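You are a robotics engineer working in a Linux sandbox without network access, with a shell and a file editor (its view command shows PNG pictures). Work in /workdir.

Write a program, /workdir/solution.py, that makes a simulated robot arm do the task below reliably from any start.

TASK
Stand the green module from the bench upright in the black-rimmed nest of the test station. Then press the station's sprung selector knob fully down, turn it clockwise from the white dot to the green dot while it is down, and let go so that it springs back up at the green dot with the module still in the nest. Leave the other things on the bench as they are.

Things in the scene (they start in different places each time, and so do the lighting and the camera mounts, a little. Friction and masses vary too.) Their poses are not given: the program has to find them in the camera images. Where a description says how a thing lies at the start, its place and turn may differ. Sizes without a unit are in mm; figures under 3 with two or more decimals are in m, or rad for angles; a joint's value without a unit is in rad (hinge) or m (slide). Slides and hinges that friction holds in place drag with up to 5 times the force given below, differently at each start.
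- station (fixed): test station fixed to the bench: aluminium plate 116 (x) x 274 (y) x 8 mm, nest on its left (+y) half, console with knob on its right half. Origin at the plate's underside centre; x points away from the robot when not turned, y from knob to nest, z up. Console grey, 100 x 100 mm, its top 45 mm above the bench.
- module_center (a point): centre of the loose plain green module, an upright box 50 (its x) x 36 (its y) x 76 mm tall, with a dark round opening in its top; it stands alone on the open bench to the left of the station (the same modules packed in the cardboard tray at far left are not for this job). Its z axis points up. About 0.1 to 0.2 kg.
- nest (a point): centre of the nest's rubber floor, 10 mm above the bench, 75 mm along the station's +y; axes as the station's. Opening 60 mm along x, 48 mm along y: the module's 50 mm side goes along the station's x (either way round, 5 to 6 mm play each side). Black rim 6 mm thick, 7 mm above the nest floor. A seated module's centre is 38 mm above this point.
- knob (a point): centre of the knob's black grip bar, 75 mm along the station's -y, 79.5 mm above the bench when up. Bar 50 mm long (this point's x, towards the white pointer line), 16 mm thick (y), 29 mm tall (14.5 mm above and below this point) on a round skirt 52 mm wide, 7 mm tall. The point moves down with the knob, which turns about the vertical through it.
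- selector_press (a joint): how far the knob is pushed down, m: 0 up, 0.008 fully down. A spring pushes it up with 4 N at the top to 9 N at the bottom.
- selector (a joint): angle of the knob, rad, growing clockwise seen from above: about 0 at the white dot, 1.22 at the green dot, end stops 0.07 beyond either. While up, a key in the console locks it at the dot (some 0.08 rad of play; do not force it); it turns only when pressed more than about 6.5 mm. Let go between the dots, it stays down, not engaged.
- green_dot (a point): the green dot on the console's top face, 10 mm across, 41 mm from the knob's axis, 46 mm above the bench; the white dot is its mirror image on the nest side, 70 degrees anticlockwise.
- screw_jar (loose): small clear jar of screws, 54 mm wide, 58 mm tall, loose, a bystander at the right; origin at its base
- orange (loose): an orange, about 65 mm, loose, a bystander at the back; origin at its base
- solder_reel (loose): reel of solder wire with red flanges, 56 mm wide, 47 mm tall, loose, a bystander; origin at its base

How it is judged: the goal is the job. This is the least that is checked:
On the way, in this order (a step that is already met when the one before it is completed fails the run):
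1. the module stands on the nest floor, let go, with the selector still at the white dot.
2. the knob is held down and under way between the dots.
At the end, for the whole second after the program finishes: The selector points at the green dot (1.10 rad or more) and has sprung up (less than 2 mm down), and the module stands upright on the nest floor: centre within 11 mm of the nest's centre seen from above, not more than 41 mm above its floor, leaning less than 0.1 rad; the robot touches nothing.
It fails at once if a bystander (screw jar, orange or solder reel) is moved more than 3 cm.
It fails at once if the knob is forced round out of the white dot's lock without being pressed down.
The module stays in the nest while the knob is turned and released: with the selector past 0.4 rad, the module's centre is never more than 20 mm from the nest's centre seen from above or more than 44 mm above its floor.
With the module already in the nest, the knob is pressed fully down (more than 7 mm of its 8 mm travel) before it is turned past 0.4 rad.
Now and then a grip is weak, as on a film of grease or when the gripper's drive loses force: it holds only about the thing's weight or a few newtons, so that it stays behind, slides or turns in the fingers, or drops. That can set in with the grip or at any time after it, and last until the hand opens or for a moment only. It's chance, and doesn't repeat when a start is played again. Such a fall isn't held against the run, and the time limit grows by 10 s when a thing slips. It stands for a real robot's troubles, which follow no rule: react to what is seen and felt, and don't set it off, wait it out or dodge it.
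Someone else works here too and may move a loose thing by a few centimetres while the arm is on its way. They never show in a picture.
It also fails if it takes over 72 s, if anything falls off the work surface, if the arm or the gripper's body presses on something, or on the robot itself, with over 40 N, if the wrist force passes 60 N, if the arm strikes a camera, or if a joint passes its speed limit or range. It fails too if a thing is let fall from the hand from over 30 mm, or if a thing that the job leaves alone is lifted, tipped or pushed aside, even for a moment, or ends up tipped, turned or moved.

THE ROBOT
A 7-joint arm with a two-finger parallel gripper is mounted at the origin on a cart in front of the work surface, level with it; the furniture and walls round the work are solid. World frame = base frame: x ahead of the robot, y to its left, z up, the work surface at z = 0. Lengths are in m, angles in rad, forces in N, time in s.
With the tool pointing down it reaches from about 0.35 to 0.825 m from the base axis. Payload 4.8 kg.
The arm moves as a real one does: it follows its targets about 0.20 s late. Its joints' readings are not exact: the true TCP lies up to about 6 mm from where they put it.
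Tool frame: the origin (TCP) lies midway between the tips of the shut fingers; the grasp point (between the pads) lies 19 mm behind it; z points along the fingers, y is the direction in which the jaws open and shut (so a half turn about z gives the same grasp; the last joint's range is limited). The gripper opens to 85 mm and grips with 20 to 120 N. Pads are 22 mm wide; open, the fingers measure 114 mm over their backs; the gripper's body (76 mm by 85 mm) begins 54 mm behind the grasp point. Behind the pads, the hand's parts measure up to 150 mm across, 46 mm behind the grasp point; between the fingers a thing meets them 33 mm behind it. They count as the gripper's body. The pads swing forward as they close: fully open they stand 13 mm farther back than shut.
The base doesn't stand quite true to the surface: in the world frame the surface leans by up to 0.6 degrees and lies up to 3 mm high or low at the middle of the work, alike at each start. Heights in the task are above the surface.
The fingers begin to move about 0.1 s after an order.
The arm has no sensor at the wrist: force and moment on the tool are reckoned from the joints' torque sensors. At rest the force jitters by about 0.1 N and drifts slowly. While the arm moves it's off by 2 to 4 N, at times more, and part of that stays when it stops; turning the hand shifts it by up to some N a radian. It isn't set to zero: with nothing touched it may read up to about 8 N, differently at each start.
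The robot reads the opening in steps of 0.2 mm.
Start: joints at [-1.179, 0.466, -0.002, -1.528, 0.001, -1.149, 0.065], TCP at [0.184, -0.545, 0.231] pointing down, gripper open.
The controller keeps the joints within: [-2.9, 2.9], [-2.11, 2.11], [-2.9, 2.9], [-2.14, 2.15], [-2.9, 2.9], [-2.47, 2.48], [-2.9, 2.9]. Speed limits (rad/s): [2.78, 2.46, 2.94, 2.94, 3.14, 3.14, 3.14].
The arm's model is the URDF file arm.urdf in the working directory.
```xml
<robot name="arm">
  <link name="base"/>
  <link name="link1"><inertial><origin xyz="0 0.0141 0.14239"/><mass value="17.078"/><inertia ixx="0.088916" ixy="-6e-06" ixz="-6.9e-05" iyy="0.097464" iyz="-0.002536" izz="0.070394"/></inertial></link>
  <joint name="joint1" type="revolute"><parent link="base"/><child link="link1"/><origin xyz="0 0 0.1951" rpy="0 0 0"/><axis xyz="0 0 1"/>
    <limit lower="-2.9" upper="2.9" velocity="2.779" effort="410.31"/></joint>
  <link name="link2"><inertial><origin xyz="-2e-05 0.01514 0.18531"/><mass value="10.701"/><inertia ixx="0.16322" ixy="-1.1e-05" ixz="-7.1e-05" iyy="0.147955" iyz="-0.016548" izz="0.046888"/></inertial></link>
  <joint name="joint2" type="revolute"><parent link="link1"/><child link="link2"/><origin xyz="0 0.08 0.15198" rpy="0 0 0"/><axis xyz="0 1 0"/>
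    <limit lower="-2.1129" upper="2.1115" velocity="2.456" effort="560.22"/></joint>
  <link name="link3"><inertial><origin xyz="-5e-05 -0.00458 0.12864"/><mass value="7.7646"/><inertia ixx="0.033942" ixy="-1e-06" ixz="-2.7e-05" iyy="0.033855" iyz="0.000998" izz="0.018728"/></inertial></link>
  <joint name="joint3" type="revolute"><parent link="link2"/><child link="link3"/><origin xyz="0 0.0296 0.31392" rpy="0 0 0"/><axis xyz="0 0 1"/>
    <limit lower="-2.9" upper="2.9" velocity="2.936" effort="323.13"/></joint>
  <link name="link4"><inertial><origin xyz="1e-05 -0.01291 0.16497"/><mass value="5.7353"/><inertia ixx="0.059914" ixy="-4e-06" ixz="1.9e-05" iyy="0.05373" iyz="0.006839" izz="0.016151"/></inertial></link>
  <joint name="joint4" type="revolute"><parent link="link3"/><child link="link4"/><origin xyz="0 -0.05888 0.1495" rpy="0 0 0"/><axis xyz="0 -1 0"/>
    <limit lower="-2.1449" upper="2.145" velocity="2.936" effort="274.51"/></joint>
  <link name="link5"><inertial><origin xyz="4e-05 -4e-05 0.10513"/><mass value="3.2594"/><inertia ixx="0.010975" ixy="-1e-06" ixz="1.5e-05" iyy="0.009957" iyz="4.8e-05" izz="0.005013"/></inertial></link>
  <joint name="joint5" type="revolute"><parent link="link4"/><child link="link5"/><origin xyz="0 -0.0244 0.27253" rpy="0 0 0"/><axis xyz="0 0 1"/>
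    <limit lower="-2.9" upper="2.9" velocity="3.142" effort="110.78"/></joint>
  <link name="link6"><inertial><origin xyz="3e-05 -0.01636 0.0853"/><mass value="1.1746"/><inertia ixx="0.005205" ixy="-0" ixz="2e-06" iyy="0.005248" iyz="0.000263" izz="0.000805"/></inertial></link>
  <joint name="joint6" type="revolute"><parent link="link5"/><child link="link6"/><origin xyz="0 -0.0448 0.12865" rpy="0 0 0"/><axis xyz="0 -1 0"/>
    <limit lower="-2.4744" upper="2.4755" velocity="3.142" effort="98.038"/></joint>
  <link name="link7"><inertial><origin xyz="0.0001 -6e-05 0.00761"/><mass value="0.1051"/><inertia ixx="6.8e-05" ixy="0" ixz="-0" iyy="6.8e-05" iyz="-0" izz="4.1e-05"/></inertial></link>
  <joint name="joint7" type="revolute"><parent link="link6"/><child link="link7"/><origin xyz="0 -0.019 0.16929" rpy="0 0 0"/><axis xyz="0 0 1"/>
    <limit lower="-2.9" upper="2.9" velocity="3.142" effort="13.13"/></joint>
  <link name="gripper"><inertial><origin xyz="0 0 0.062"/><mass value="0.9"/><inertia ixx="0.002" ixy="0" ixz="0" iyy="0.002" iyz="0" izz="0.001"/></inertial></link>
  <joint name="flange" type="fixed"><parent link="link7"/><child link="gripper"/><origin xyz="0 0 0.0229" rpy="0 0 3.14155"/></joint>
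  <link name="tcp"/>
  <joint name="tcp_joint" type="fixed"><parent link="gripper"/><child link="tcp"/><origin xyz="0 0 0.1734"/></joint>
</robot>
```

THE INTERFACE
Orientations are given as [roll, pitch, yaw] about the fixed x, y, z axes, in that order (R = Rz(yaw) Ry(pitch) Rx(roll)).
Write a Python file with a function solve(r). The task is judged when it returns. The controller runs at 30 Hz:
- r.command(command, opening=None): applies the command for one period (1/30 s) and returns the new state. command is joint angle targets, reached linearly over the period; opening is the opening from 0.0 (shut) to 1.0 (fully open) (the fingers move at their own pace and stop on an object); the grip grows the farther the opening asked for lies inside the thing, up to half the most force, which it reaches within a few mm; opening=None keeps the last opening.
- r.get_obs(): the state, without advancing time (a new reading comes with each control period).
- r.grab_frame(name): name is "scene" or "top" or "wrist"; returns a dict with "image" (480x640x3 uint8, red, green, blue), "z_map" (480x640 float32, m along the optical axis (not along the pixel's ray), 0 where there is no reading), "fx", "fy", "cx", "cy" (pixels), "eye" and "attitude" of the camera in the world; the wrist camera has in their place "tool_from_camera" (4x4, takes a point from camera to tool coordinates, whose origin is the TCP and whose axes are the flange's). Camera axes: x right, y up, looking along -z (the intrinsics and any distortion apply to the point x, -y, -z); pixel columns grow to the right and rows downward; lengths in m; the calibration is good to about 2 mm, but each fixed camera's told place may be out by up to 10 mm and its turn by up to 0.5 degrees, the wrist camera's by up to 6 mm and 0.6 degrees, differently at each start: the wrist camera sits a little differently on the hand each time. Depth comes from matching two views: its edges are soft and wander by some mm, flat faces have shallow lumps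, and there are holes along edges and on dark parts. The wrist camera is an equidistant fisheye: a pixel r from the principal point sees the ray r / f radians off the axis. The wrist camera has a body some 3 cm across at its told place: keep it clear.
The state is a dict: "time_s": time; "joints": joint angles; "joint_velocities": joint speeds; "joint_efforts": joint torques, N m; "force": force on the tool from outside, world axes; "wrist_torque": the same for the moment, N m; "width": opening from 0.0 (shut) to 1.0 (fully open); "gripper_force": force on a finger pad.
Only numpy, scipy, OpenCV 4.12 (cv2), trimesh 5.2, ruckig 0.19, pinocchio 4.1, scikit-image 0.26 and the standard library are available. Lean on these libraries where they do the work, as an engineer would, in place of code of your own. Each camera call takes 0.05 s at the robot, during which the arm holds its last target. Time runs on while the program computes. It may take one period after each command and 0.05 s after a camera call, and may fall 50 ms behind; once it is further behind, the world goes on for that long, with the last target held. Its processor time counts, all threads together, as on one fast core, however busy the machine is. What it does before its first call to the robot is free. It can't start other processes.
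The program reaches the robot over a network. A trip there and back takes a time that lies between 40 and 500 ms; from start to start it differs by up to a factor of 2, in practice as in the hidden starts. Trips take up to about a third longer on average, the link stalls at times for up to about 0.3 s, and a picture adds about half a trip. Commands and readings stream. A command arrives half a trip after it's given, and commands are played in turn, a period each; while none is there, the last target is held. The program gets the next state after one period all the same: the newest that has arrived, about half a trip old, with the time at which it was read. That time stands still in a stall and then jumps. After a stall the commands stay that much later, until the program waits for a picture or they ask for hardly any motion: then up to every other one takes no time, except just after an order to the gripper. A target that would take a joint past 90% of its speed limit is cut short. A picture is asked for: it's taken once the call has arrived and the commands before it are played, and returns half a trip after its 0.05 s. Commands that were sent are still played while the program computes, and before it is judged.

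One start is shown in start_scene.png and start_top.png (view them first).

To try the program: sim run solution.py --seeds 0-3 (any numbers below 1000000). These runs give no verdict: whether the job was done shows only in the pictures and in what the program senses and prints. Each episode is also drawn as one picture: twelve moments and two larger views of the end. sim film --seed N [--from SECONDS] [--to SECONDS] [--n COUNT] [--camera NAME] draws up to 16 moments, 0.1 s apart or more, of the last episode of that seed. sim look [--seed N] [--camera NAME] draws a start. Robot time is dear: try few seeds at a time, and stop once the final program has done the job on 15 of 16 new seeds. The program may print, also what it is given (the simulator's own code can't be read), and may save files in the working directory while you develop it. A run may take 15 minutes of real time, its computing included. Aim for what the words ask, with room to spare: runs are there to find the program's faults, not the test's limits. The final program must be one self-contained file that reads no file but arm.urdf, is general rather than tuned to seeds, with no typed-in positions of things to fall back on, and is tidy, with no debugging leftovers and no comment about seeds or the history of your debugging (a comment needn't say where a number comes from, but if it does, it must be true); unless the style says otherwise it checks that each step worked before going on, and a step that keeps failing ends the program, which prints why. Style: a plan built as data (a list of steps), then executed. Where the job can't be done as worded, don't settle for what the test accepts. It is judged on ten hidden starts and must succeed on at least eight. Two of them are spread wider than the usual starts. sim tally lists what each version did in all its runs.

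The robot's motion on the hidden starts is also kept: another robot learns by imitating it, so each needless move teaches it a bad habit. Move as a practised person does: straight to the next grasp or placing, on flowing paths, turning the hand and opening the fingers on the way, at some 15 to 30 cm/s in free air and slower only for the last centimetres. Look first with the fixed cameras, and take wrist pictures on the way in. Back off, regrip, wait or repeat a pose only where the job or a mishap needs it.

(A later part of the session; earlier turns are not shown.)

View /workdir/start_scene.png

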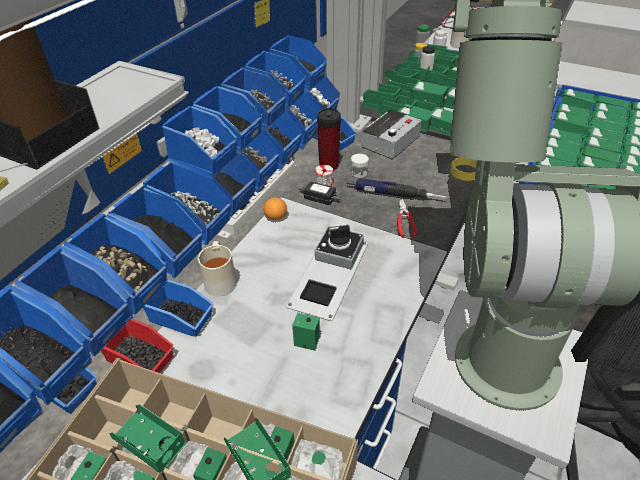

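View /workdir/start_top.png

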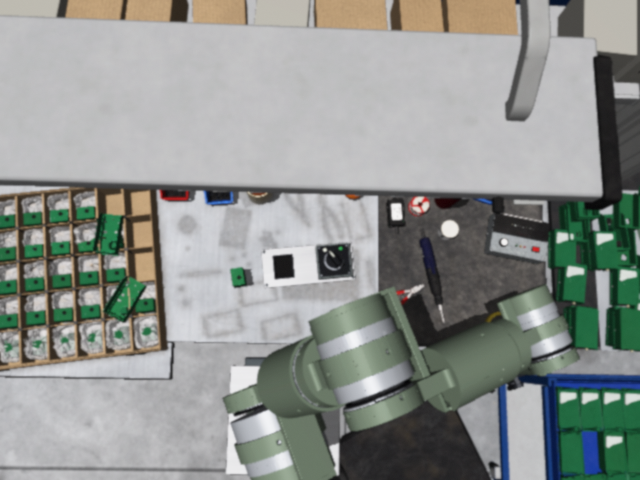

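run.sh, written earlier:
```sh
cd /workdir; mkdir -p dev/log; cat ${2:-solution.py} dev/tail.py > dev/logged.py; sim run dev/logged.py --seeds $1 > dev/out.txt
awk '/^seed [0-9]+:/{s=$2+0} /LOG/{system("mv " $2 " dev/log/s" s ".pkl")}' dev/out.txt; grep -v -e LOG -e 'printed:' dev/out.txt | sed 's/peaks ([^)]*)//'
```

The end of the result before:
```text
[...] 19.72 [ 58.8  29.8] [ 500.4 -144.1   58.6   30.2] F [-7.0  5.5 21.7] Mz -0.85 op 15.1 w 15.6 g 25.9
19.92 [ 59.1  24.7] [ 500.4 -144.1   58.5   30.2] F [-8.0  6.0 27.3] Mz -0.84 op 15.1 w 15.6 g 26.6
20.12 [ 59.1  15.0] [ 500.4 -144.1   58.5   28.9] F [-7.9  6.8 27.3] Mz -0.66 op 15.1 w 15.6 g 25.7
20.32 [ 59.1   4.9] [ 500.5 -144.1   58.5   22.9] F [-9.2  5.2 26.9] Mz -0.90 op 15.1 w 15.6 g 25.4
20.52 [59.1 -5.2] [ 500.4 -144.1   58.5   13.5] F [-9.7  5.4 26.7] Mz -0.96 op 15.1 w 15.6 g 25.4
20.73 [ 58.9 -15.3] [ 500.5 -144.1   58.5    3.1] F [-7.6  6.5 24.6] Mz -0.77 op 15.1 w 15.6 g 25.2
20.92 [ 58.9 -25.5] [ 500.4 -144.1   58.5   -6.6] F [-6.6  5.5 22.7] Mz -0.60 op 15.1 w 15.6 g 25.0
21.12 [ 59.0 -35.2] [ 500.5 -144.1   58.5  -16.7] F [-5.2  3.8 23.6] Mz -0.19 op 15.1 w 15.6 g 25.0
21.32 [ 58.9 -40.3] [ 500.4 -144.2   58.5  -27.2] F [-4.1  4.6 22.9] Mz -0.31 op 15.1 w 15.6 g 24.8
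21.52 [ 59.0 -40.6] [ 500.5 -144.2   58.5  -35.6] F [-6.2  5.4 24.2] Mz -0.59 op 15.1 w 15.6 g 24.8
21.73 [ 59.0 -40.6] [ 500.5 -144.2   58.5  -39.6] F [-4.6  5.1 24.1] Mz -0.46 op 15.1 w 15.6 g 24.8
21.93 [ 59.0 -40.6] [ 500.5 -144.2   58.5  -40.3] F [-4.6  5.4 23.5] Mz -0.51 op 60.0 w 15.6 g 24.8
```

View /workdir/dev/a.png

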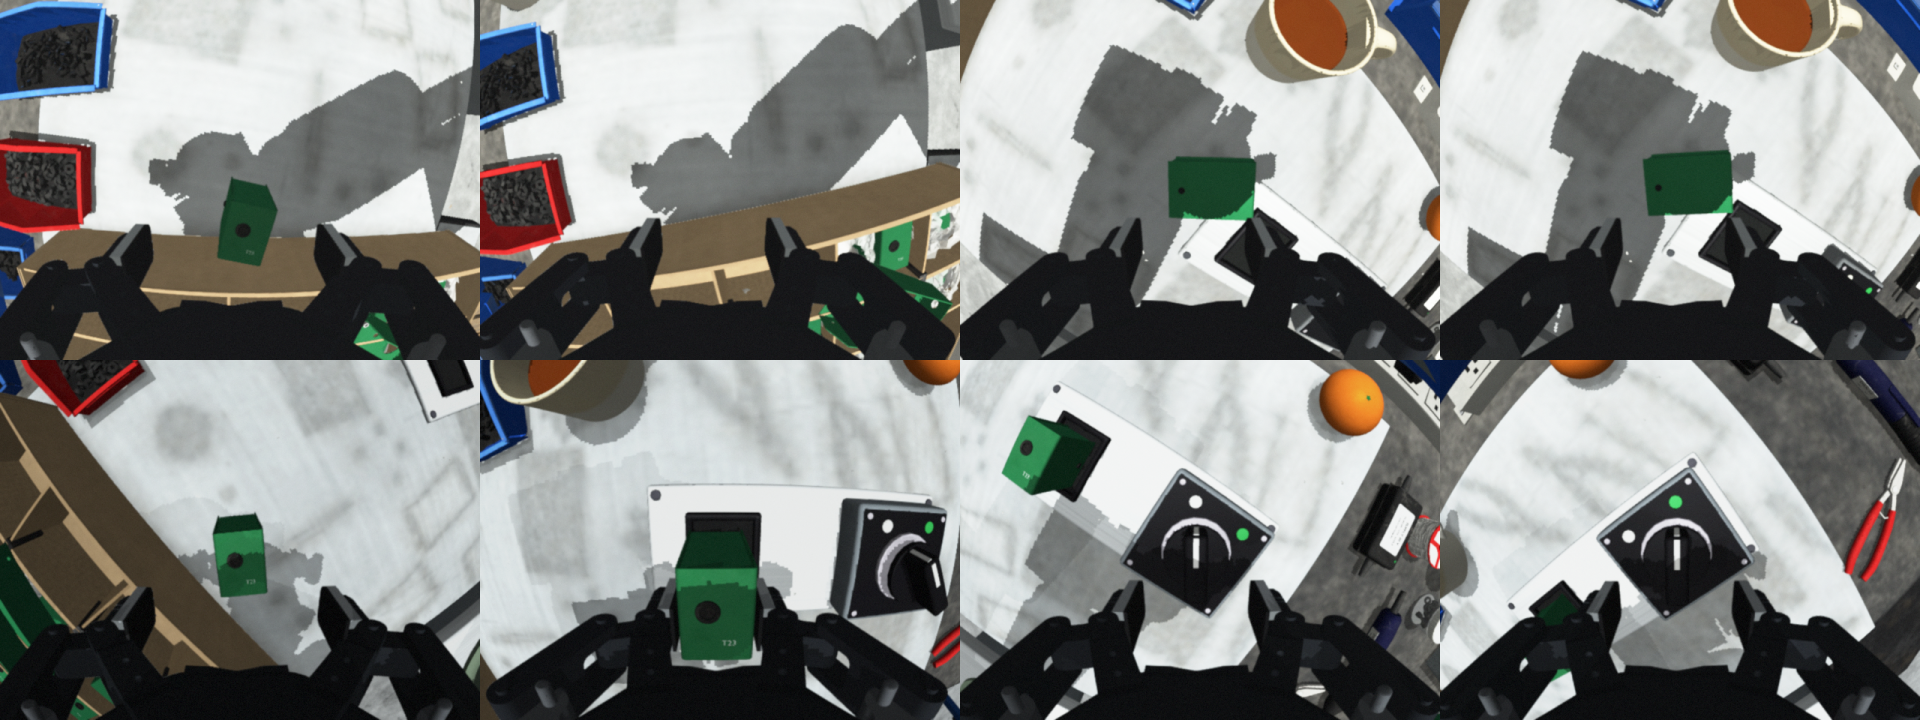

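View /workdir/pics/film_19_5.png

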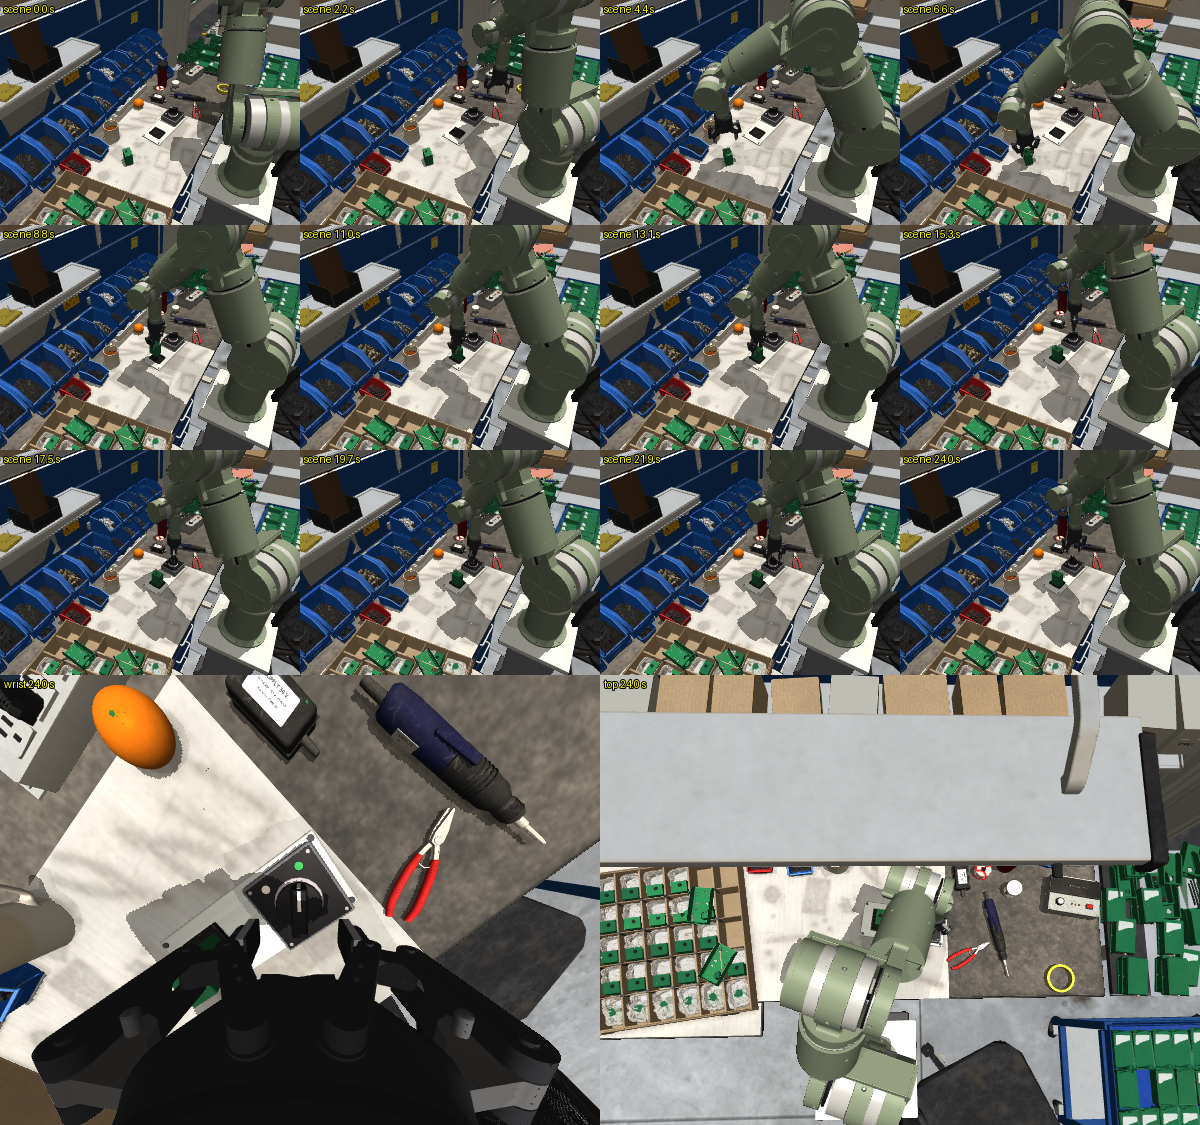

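```bash
cd /workdir; PYTHONPATH=dev python - <<'E'
from ed import *
between("def require(","\n\n# -----",'''class ModuleAstray(StepFailed):
    """The module is neither in the hand nor in the nest."""


def require(condition, problem, failure=StepFailed):
    if not condition:
        raise failure(problem)
''')
rep("def measure_knob(",'''def shows_opening(view, pose, centre, size):
    """Whether the module's face with this centre and size, in the frame `pose`, has the dark opening."""
    grid = np.array(list(product(span(0.4, 0.05), repeat=3))) * size + centre
    enclosed = np.float32(ndimage.binary_fill_holes(view.green) & ~view.green)
    return np.nan_to_num(sample(enclosed, view.project(apply(pose, grid)))).mean() > 0.025


def measure_knob(''')
rep('''        goal, joints = hand_frame(pose), self.joints.copy()
''','''        goal, joints = hand_frame(pose), self.joints.copy()
        limits = self.model.upperPositionLimit - 0.02
''')
rep("(abs(joints) < self.model.upperPositionLimit - 0.02).all()","(abs(joints) < limits).all()")
between("    def off_target(","    def feel_down(",'''    def settle(self, tolerance):
        """Let the lagging arm catch up with its target."""
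        self.wait(lambda: np.linalg.norm(self.tool[:3, 3] - self.pose[:3]) < tolerance
                  and abs(self.state["joints"] - self.joints).max() < 5 * tolerance, 0.7)

''')
between("HOVER = 0.125",None,'''HOVER = 0.125           # height of the fingertips for a wrist picture
GRASP_DEPTH = 0.027     # how far below the module's top the fingertips go
FINGER_ROOM = 0.020     # how much wider than a thing the fingers are as they pass it
CARRY_HEIGHT = 0.044    # lift that clears the nest's rim even if the module slides in the pads
LEAN = np.pi / 4        # the hand swings between plus and minus this to stand a fallen module up
PRESS_FORCE = 16.0      # holds the knob on its bottom stop against the 9 N spring

Grasp = namedtuple("Grasp", "pose width height")    # hand pose; the module across the jaws and upwards


class Job:
    """What is known of the scene, and the actions that the plan is made of."""

    def __init__(self, robot):
        self.arm = Arm(robot)
        self.mount = None       # wrist camera in the tool frame
        self.station = None     # the station's pose
        self.clutter = None     # points on the things that stand on the bench
        self.module = "upright"  # or "fallen", "stood up", "seated"
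        self.grasp = None       # how to take the module
        self.target = None      # hand pose that puts the held module down
        self.top_end = 0        # sign of the tool's x at a fallen module's top
        self.knob = (0.0, 0.0)  # angle from the white dot, and depth
        self.free_force = None  # force reading before the knob is touched

    # ---- looking

    def fixed_view(self, camera):
        frame, _ = self.arm.picture(camera)
        attitude = pin.rpy.rpyToMatrix(np.array(frame["attitude"], float))
        return View(frame, pin.SE3(attitude, np.array(frame["eye"], float)).homogeneous)

    def wrist_view(self):
        self.arm.settle(0.006)
        frame, tool = self.arm.picture("wrist")
        if self.mount is None:
            self.mount = calibrate_wrist(frame)
        return View(frame, tool @ self.mount)

    def update_station(self, view, reach):
        station, support = fit_station(view, self.station, reach, 0)
        print("DBG support", support)
        require(support >= 16, "the station was not recognised in the wrist picture")
        self.station = station

    def is_seated(self, top):
        """Whether a module with this upper face stands on the nest's floor."""
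        local = np.linalg.inv(self.station) @ top
        x, y, z = local[:3, 3] - NEST - MODULE[2] * UP
        return (np.hypot(x, y) < 0.010 and abs(z) < 0.009 and local[2, 2] > np.cos(0.07)
                and abs(wrap(yaw_of(local), np.pi)) < 0.3)

    def survey(self):
        for camera in ("scene", "top"):
            view = self.fixed_view(camera)
            try:
                if self.station is None:
                    self.station = find_station(view)
                    heights, in_reach = work_area(view)
                    self.clutter = view.points[in_reach & (heights > 0.025) & (heights < 0.25)
                                               & ~grow(view.green, 4)[view.pixels]][::4]
                module = find_module(view, apply(self.station, NEST))
                return self.choose_grasp(view, module @ transform(MODULE[2] / 2 * UP))
            except StepFailed as error:
                problem = error
        raise problem

    # ---- the module

    def nest_yaw(self, grasp):
        """The hand's yaw that lines the grasped module up with the nest."""
        ahead = yaw_of(self.station)
        return ahead if grasp.width == MODULE[1] else ahead + np.copysign(np.pi / 2, grasp.pose[3] - ahead)

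    def choose_grasp(self, view, top):
        """Of the four grasps of an upright module, one with room for the hand and little turning."""
        distance = np.linalg.norm(view.points[:, :2] - top[:2, 3], axis=1)
        ignored = view.green.copy()     # the module and the hand, with their soft edges
        ignored[view.pixels] |= view.points[:, 2] > top[2, 3] + 0.04
        obstacles = view.points[(distance > 0.025) & (distance < 0.13)
                                & ~grow(ignored, 9 if view.fisheye else 4)[view.pixels]]
        ahead = yaw_of(self.station)
        tips = apply(top, -GRASP_DEPTH / 2 * UP) - GRASP_DEPTH / 2 * UP
        grasps = [Grasp(hand_pose(tips, ahead + wrap(yaw_of(top) + quarter * np.pi / 2 - ahead)),
                        MODULE[1 - quarter % 2], MODULE[2]) for quarter in range(4)]

        def cost(grasp):
            yaws = [self.arm.pose[3], grasp.pose[3], self.nest_yaw(grasp), ahead + DOT_ANGLE]
            turning = abs(np.diff(yaws)) @ [2.0 if view.fisheye else 0.1, 1.0, 1.0]
            room = hand_clearance(grasp.pose, grasp.width + FINGER_ROOM, obstacles)
            return turning + 3 * (grasp.width > MODULE[1]) + 1500 * max(0.0, 0.008 - room)

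        self.grasp = min((grasp for grasp in grasps if abs(grasp.pose[3] - bearing(tips)) < 2.6), key=cost)
        print("DBG grasp", self.grasp.pose, self.grasp.width, round(hand_clearance(self.grasp.pose, self.grasp.width + FINGER_ROOM, obstacles), 3))

    def reach_for_module(self):
        arm = self.arm
        height = max(HOVER, self.grasp.pose[2] + 0.075)
        hover = at_height(self.grasp.pose, height)
        start = at_height(arm.pose, max(arm.pose[2], height))
        # The straight line is bowed outwards if it passes too close to the arm's base.
        line = np.linspace(start, hover, 7)
        radius = np.hypot(line[:, 0], line[:, 1])
        bow = max(0.0, min(0.41, *radius[[0, -1]]) - radius.min()) * np.sin(np.linspace(0, np.pi, 7))
        line[:, :2] *= (1 + bow / radius)[:, None]
        if arm.width < self.grasp.width + 0.004:
            arm.release(self.grasp.width, self.grasp.width + FINGER_ROOM)
        arm.move([(start, NEAR)] + [(pose, FAST) for pose in line[1:]])

        view = self.wrist_view()
        top, (length, width) = measure_module(view, hover, 0.13)
        print("DBG module", top[:3, 3], top[:2, 2], round(length, 4), round(width, 4))
        if abs(length - MODULE[2]) < 0.012:
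            self.module = "fallen"
            return self.choose_fallen_grasp(top, width)
        require(abs([length, width] - MODULE[:2]).max() < 0.008, "the module is not in full view")
        require(self.module != "stood up" or shows_opening(view, top, 0, MODULE * [1, 1, 0]),
                "the module stands on its head")
        self.module = "seated" if self.is_seated(top) else "upright"
        self.choose_grasp(view, top)

    def grasp_module(self):
        arm, (pose, width, _) = self.arm, self.grasp
        free = arm.force
        legs = [(raised(pose, GRASP_DEPTH + 0.022), NEAR), (pose, 0.7 * NEAR)]
        require(arm.move(legs, width + FINGER_ROOM, stop=lambda: np.linalg.norm(arm.force - free) > 14),
                "the hand met something on the way down")
        arm.settle(0.004)
        require(arm.grip(width), "the fingers have no firm hold of the module")

    def expect_module_here(self):
        self.grasp = self.grasp._replace(pose=hand_pose([*self.arm.tool[:2, 3], 0.06], self.arm.pose[3]))

    def require_module_held(self):
        if self.arm.pad_force < 0.2:
            self.expect_module_here()
            raise ModuleAstray("the module slipped out of the fingers")

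    def carry(self, legs):
        for pose in self.arm.path(legs):
            self.arm.command(pose)
            self.require_module_held()

    def aim(self, view, place, yaw):
        """Set the target from how the module sits in the hand; returns its upper face's centre there."""
        self.require_module_held()
        top, _ = measure_module(view, self.arm.pose, 0.07)
        in_hand = self.mount @ np.linalg.inv(view.pose) @ top
        lean = np.arctan2(in_hand[0, 2], -in_hand[2, 2])
        self.target = hand_pose(place, yaw, -lean if abs(lean) > 0.04 else 0.0)
        self.target[:3] -= hand_frame(self.target)[:3, :3] @ apply(in_hand, -self.grasp.height * UP)
        print("DBG in hand", in_hand[:3, 3], round(lean, 3), self.target - self.arm.pose)
        return in_hand[:3, 3]

    def carry_to_nest(self):
        yaw = self.nest_yaw(self.grasp)
        height = self.grasp.pose[2] + CARRY_HEIGHT
        self.carry([(at_height(self.arm.pose, height), NEAR),
                    (at_height(hand_pose(apply(self.station, NEST), yaw), height), CARRY)])
        view = self.wrist_view()
        self.update_station(view, 0.026)
        self.aim(view, apply(self.station, NEST), self.nest_yaw(self.grasp))

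    def put_down(self, doubt):
        """Lower the module to the target, whose height may be out by `doubt`, and let go."""
        arm, target = self.arm, self.target
        legs = [(raised(target, doubt + height), speed)
                for height, speed in ((0.016, 0.6 * NEAR), (0.004, GENTLE), (0, GENTLE / 3))]
        touched = arm.feel_down(legs, 2 * doubt + 0.006)
        print("DBG floor", touched, round(arm.pose[2] - target[2], 4))
        self.require_module_held()
        require(touched and arm.pose[2] < target[2] + doubt + 0.003, "the module did not come to rest as expected")
        arm.release(self.grasp.width, self.grasp.width + FINGER_ROOM)
        self.expect_module_here()

    def seat_module(self):
        self.put_down(0.0005)

    # ---- a module that has fallen on its side

    def choose_fallen_grasp(self, top, width):
        width, height = MODULE[:2] if width > MODULE[:2].mean() else MODULE[1::-1]
        tips = apply(top, -height / 2 * UP) - 0.003 * UP
        sideways = bearing(tips) - np.pi / 4
        self.grasp = Grasp(hand_pose(tips, sideways + wrap(yaw_of(top) - sideways, np.pi)), width, height)

    def open_spot(self):
        """The hand pose on the bench beside the nest with most room to lean both ways."""
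        def room(pose):
            x, y, _ = abs(to_local(self.station, pose[:3]))
            off_plate = max(x - PLATE[0] / 2, y - PLATE[1] / 2) - MODULE[2] / 2
            return min(off_plate, *(hand_clearance(pose + [0, 0, 0.02, 0, pitch], MAX_OPENING, self.clutter)
                                    for pitch in (-LEAN, LEAN)))

        places = apply(self.station, list(product(span(0.16, 0.02), NEST[1] + np.arange(0, 0.25, 0.02), [0])))
        return max((hand_pose(place, bearing(place) - np.pi / 2) for place in places
                    if 0.42 < np.hypot(*place[:2]) < 0.58), key=room)

    def lay_on_open_bench(self):
        spot = self.open_spot()
        height = self.grasp.pose[2] + CARRY_HEIGHT
        self.carry([(at_height(self.arm.pose, height), NEAR), (at_height(spot, height), CARRY)])
        view = self.wrist_view()
        upper_face = self.aim(view, view.bench(spot, 0.15)[:3, 3], spot[3])
        end_face = upper_face + [MODULE[2] / 2, 0, self.grasp.height / 2]
        tool = view.pose @ np.linalg.inv(self.mount)
        self.top_end = 1 if shows_opening(view, tool, end_face, [0, self.grasp.width, self.grasp.height]) else -1
        print("DBG spot", spot, self.top_end)
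        self.put_down(0.002)

    def stand_module_up(self):
        """Grip it leaning over its top end, and swing the hand a quarter turn the other way."""
        arm, (_, width, height) = self.arm, self.grasp
        yaw, pitch, off_centre = arm.pose[3], self.top_end * LEAN, 0.010
        tips = self.place + height / 2 * UP + self.top_end * off_centre * np.array([np.cos(yaw), np.sin(yaw), 0])
        arm.move([(raised(arm.pose, 0.008), NEAR), (hand_pose(tips, yaw, pitch), NEAR)], turn_rate=SWING_RATE)
        arm.settle(0.002)
        require(arm.grip(width), "the fingers have no firm hold of the module", ModuleAstray)
        self.target = at_height(hand_pose(tips, yaw, -pitch), self.place[2] + MODULE[2] / 2 + off_centre)
        clear = raised(self.target, 0.022)
        self.carry([(at_height(arm.pose, clear[2]), NEAR), (clear, NEAR)], SWING_RATE)
        self.put_down(0.003)
        back = hand_pose(apply(hand_frame(arm.pose), -0.05 * UP), yaw, -pitch)
        arm.move([(back, NEAR), (at_height(self.grasp.pose, HOVER), NEAR)], turn_rate=SWING_RATE)
        self.module = "stood up"
        self.reach_for_module()
        require(self.module == "upright", "the module fell over again", ModuleAstray)

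    # ---- the knob

    def knob_pose(self, angle, down):
        """The hand astride the bar, its fingertips on the skirt so that pressing needs no friction."""
        return hand_pose(apply(self.station, SKIRT - down * UP), yaw_of(self.station) + DOT_ANGLE - angle)

    def reach_for_knob(self):
        arm = self.arm
        legs = [(at_height(arm.pose, height), speed) for height, speed in ((0.08, NEAR), (HOVER - 0.01, CARRY))
                if arm.pose[2] < height]
        arm.move([*legs, (at_height(self.knob_pose(0, 0), HOVER), CARRY)])
        view = self.wrist_view()
        self.update_station(view, 0.020)
        top, _ = measure_module(view, apply(self.station, NEST), 0.12)
        print("DBG seated", to_local(self.station, top[:3, 3]) - NEST - MODULE[2] * UP)
        require(self.is_seated(top), "the module does not stand upright in the nest", ModuleAstray)

    def grasp_knob(self):
        arm, pose = self.arm, raised(self.knob_pose(*self.knob), -0.0005)
        free = arm.force
        legs = [(raised(pose, height), speed) for height, speed in ((0.04, NEAR), (0.008, NEAR), (0, GENTLE))]
        require(arm.move(legs, BAR_THICKNESS + FINGER_ROOM, stop=lambda: np.linalg.norm(arm.force - free) > 16),
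                "the hand met something on the way down")
        self.free_force = arm.force
        arm.settle(0.003)
        require(arm.grip(BAR_THICKNESS), "the fingers have no firm hold of the knob")

    def press_knob(self):
        arm = self.arm
        bottom = at_height(arm.pose, self.knob_pose(0, KNOB_TRAVEL)[2])
        touched = arm.feel_down([(at_height(bottom, min(bottom[2] + 0.002, arm.pose[2])), GENTLE / 3)], 0.006)
        print("DBG bottom", touched, round(arm.pose[2] - bottom[2], 4), arm.force - self.free_force)
        require(touched and arm.pose[2] < bottom[2] + 0.003, "the knob did not go fully down")

    def turn_knob(self):
        arm = self.arm
        green = hand_pose(arm.pose[:3], self.knob_pose(2 * DOT_ANGLE + 0.01, 0)[3])
        for pose in arm.path([(green, NEAR)], turn_rate=0.9):
            load = arm.force - self.free_force
            require(np.hypot(*load[:2]) < 35, "the knob binds")
            arm.command(raised(pose, np.clip((load[2] - PRESS_FORCE) * 4e-5, -0.0005, 0.0008)))
        arm.settle(0.003)
        print("DBG load", load, arm.width, arm.pad_force)
        if arm.width > BAR_THICKNESS + 0.001:   # the bar has prised the jaws apart and lags behind
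            arm.release(BAR_THICKNESS, BAR_THICKNESS + 0.01)
            require(arm.grip(BAR_THICKNESS), "the knob slipped in the fingers")

    def release_knob(self):
        arm = self.arm
        arm.release(BAR_THICKNESS, 0.06)        # wider than the skirt, so that the knob springs up
        arm.move([(at_height(arm.pose, max(arm.pose[2], BAR_TOP)), NEAR), (at_height(arm.pose, HOVER), CARRY)])
        view = self.wrist_view()
        self.update_station(view, 0.008)
        self.knob = angle, down = measure_knob(view, self.station)
        print("DBG knob", round(angle, 3), round(down, 4))
        require(angle > 2 * DOT_ANGLE - 0.12 and down < 0.002, "the knob has not sprung up at the green dot")


# ---------------------------------------------------------------- the plan

# A step is passed over if `only_if` names another state of the module than the one last seen.
# After a failed check the plan goes on at `retry_from`, or at REFETCH if the module is astray.
Step = namedtuple("Step", "name action retry_from only_if", defaults=[None])

PLAN = [
    Step("survey", Job.survey, "survey"),
    Step("reach for module", Job.reach_for_module, "survey"),
    Step("grasp fallen module", Job.grasp_module, "reach for module", "fallen"),
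    Step("lay it on open bench", Job.lay_on_open_bench, "lay it on open bench", "fallen"),
    Step("stand it up", Job.stand_module_up, "reach for module", "fallen"),
    Step("grasp module", Job.grasp_module, "reach for module", "upright"),
    Step("carry to nest", Job.carry_to_nest, "carry to nest", "upright"),
    Step("seat module", Job.seat_module, "carry to nest", "upright"),
    Step("reach for knob", Job.reach_for_knob, "reach for module"),
    Step("grasp knob", Job.grasp_knob, "release knob"),
    Step("press knob", Job.press_knob, "release knob"),
    Step("turn knob", Job.turn_knob, "release knob"),
    Step("release knob", Job.release_knob, "grasp knob"),
]
REFETCH = "reach for module"
MAX_FAILURES = 4


def solve(r):
    job, failures = Job(r), Counter()
    names = [step.name for step in PLAN]
    index = 0
    while index < len(PLAN):
        step = PLAN[index]
        try:
            if step.only_if in (None, job.module):
                step.action(job)
            index += 1
        except StepFailed as problem:
            print(f"{job.arm.state['time_s']:.1f} s, {step.name}: {problem}.")
            failures[step.name] += 1
            if failures[step.name] == MAX_FAILURES:
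                print(f"Giving up: '{step.name}' keeps failing.")
                return
            index = names.index(REFETCH if isinstance(problem, ModuleAstray) else step.retry_from)
    print("Done: the module is in the nest and the selector is at the green dot.")
''')
rep("def wrap(",'''def bearing(position):
    return np.arctan2(position[1], position[0])


def wrap(''')
rep("NEST = np","PLATE = np.array([0.116, 0.274])\nNEST = np")
rep("TURN_RATE = 1.5\n","TURN_RATE, SWING_RATE = 1.5, 0.7    # about the vertical, and when the hand leans over\n")
rep("stop=lambda: False):","stop=lambda: False, turn_rate=TURN_RATE):")
rep("        for pose in self.path(legs):\n            self.command(pose, opening)","        for pose in self.path(legs, turn_rate):\n            self.command(pose, opening)")
rep("def path(self, legs, blend=0.5, turn_rate=TURN_RATE)","def path(self, legs, turn_rate=TURN_RATE, blend=0.5)")
rep("    def carry(self, legs):\n        for pose in self.arm.path(legs):","    def carry(self, legs, turn_rate=TURN_RATE):\n        for pose in self.arm.path(legs, turn_rate):")
rep("        self.target = None      # hand pose that puts the held module down\n","        self.place = None       # where the held module is to be put down\n        self.target = None      # hand pose that puts it there\n")
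rep("        self.target = hand_pose(place, yaw, -lean","        self.place = place\n        self.target = hand_pose(place, yaw, -lean")
save()
E
bash dev/run.sh 3; bash dev/run.sh 9-15 | grep -v -e drawn
```

```text
seed 3: ran (24.18 s, 0.11 s of it while the program computed)
  : {'wrist_N': 24.89, 'joint_speed': 0.37}; upsets: ['module was moved 25 mm at 3.4 s']
    DBG grasp [ 0.49    0.3239  0.0484 -1.3963  0.    ] 0.036 0.04
    DBG module [0.4762 0.3487 0.0748] [-0.0178 -0.0078] 0.0488 0.0341
    DBG grasp [ 0.4764  0.3488  0.0478 -1.631   0.    ] 0.036 0.01
    DBG support 72
    DBG in hand [ 0.0009  0.0001 -0.0272] 0.009 [-0.0006  0.0001 -0.0323  0.0063  0.    ]
    DBG floor True -0.001
    DBG support 76
    DBG seated [ 0.0004 -0.0011 -0.0032]
    DBG bottom True -0.0 [ 0.7524  4.2919 16.4827]
    DBG load [-0.3381  0.3892 18.904 ] 0.015550819672131146 24.093748033046722
    DBG support 67
    DBG knob 1.217 -0.0005
    Done: the module is in the nest and the selector is at the green dot.
seed 3 drawn, picture: /workdir/pics/film_20_3.png
1 run
seed 9: ran (24.3 s, 0.18 s of it while the program computed)
  : {'wrist_N': 28.86, 'joint_speed': 0.48}; upsets: ['module was moved 22 mm at 3.7 s']
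    DBG grasp [ 0.5349  0.2194  0.0536 -1.1345  0.    ] 0.036 0.075
    DBG module [0.5252 0.2059 0.0757] [-0.0112  0.0043] 0.048 0.0339
    DBG grasp [ 0.5254  0.2059  0.0487 -1.2133  0.    ] 0.036 0.058
    DBG support 71
    DBG in hand [ 0.0002 -0.0002 -0.0273] -0.008 [ 0.0108 -0.006  -0.0315  0.0012  0.    ]
    DBG floor True -0.0024
    DBG support 76
    DBG seated [ 0.0009 -0.0006 -0.0028]
    DBG bottom True 0.0002 [-1.858  12.2009 15.523 ]
    DBG load [ 3.1261 -4.8927 20.9312] 0.015550819672131146 25.48354983329773
    DBG support 72
    DBG knob 1.218 -0.0004
    Done: the module is in the nest and the selector is at the green dot.
seed 10: ran (25.54 s, 0.23 s of it while the program computed)
  : {'wrist_N': 35.25, 'joint_speed': 0.34}
    DBG grasp [ 0.533   0.2683  0.0543 -0.      0.    ] 0.036 0.073
    DBG module [0.5352 0.2674 0.0754] [-0.0122 -0.0091] 0.0486 0.0333
    DBG grasp [0.5354 0.2675 0.0484 0.0783 0.    ] 0.036 0.066
    DBG support 70
    DBG in hand [-0.0007  0.0002 -0.0276] -0.014 [ 0.0057 -0.0054 -0.0328  0.0072  0.    ]
    DBG floor True -0.0016
    DBG support 74
    DBG seated [ 0.0001 -0.0013 -0.0034]
    DBG bottom True -0.0002 [-3.3532  4.6394 18.0726]
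    DBG load [-4.0457 -0.2262 31.6505] 0.015550819672131146 26.91993087530136
    DBG support 70
    DBG knob 1.222 -0.0005
    Done: the module is in the nest and the selector is at the green dot.
seed 11: ran (23.85 s, 0.18 s of it while the program computed)
  : {'wrist_N': 30.39, 'joint_speed': 0.47}
    DBG grasp [ 0.4674  0.2657  0.0539 -1.4835  0.    ] 0.036 0.082
    DBG module [0.4777 0.2701 0.075 ] [-0.0024 -0.0051] 0.0489 0.0336
    DBG grasp [ 0.4777  0.2702  0.048  -1.622   0.    ] 0.036 0.09
    DBG support 69
    DBG in hand [ 0.0013 -0.0002 -0.0273] 0.007 [ 0.0101  0.0014 -0.0326  0.0027  0.    ]
    DBG floor True -0.0009
    DBG support 76
    DBG seated [-0.     -0.0016 -0.0033]
    DBG bottom True 0.0002 [-0.9602  7.2642 11.2298]
    DBG load [-9.6334 -1.8103 25.2467] 0.015550819672131146 26.33572429418564
    DBG support 62
    DBG knob 1.224 -0.0005
    Done: the module is in the nest and the selector is at the green dot.
seed 12: ran (26.35 s, 0.17 s of it while the program computed)
  : {'wrist_N': 28.12, 'joint_speed': 0.35}
    DBG grasp [ 0.4012  0.1657  0.048  -0.8727  0.    ] 0.036 inf
    4.2 s, reach for module: the finger pads were not recognised in the wrist picture.
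    DBG grasp [ 0.4008  0.1662  0.0482 -0.8727  0.    ] 0.036 inf
    5.5 s, reach for module: the finger pads were not recognised in the wrist picture.
    DBG grasp [ 0.3987  0.1691  0.0479 -0.8727  0.    ] 0.036 inf
    DBG module [0.4004 0.1757 0.0762] [-0.0182 -0.0106] 0.048 0.0336
    DBG grasp [ 0.4006  0.1759  0.0492 -0.7201  0.    ] 0.036 inf
    DBG support 71
    DBG in hand [-0.0005  0.     -0.0266] -0.006 [ 0.003   0.006  -0.0323  0.0102  0.    ]
    DBG floor True -0.0012
    DBG support 76
    DBG seated [-0.0002 -0.0013 -0.0028]
    DBG bottom True -0.0001 [ 1.2904  4.7162 14.0531]
    DBG load [-4.3412 -5.5405 18.3326] 0.015550819672131146 23.906944692134857
    DBG support 70
    DBG knob 1.214 -0.0003
    Done: the module is in the nest and the selector is at the green dot.
seed 13: ran (23.48 s, 0.12 s of it while the program computed)
  : {'wrist_N': 28.76, 'joint_speed': 0.34}; upsets: ['module was moved 32 mm at 3.3 s']
    DBG grasp [0.4011 0.2715 0.0538 0.3491 0.    ] 0.036 0.045
    DBG module [0.3928 0.2472 0.0757] [-0.018  -0.0077] 0.049 0.0351
    DBG grasp [0.393  0.2473 0.0487 0.1767 0.    ] 0.036 0.067
    DBG support 72
    DBG in hand [-0.0022 -0.     -0.0266] -0.02 [ 0.0111  0.0011 -0.032   0.0119  0.    ]
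    DBG floor True -0.0013
    DBG support 76
    DBG seated [ 0.0008 -0.0015 -0.0024]
    DBG bottom True 0.0004 [-0.8967 11.0549 18.1864]
    DBG load [-9.2136 -8.6076 21.8469] 0.015550819672131146 23.934820890426636
    DBG support 72
    DBG knob 1.205 -0.0003
    Done: the module is in the nest and the selector is at the green dot.
seed 14: ran (22.95 s, 0.17 s of it while the program computed)
  : {'wrist_N': 19.3, 'joint_speed': 0.56}
    DBG grasp [ 0.4637  0.236   0.0466 -0.9599  0.    ] 0.036 inf
    DBG module [0.4639 0.2302 0.0765] [-0.0179 -0.0041] 0.0483 0.0343
    DBG grasp [ 0.4642  0.2302  0.0495 -1.4189  0.    ] 0.036 inf
    DBG support 66
    DBG in hand [ 0.0008  0.0001 -0.0265] -0.001 [ 0.0004 -0.0063 -0.0314  0.0013  0.    ]
    DBG floor True -0.0016
    DBG support 75
    DBG seated [ 0.0001 -0.0014 -0.0024]
    DBG bottom True 0.0003 [-2.6892  5.2113 17.2384]
    DBG load [-1.7378 -4.6991 13.6708] 0.015550819672131146 24.564479291439056
    DBG support 72
    DBG knob 1.227 -0.0003
    Done: the module is in the nest and the selector is at the green dot.
seed 15: ran (22.52 s, 0.11 s of it while the program computed)
  : {'wrist_N': 25.9, 'joint_speed': 0.46}
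    DBG grasp [ 0.5775  0.0676  0.046  -0.9599  0.    ] 0.036 0.009
    DBG module [0.5867 0.0726 0.0763] [-0.0128 -0.0138] 0.0486 0.0336
    DBG grasp [0.5869 0.0728 0.0493 0.4544 0.    ] 0.05 0.033
    DBG support 32
    DBG in hand [-0.0003  0.0002 -0.0265] -0.004 [ 0.0109  0.0019 -0.034   0.0059  0.    ]
    DBG floor True 0.0001
    DBG support 74
    DBG seated [ 0.0013 -0.0016 -0.0035]
    DBG bottom True 0.0002 [ 1.2257  4.7595 13.6793]
    DBG load [ 4.3359  8.3578 22.047 ] 0.015550819672131146 26.089423298835754
    DBG support 72
    DBG knob 1.221 -0.0005
    Done: the module is in the nest and the selector is at the green dot.
7 run
```

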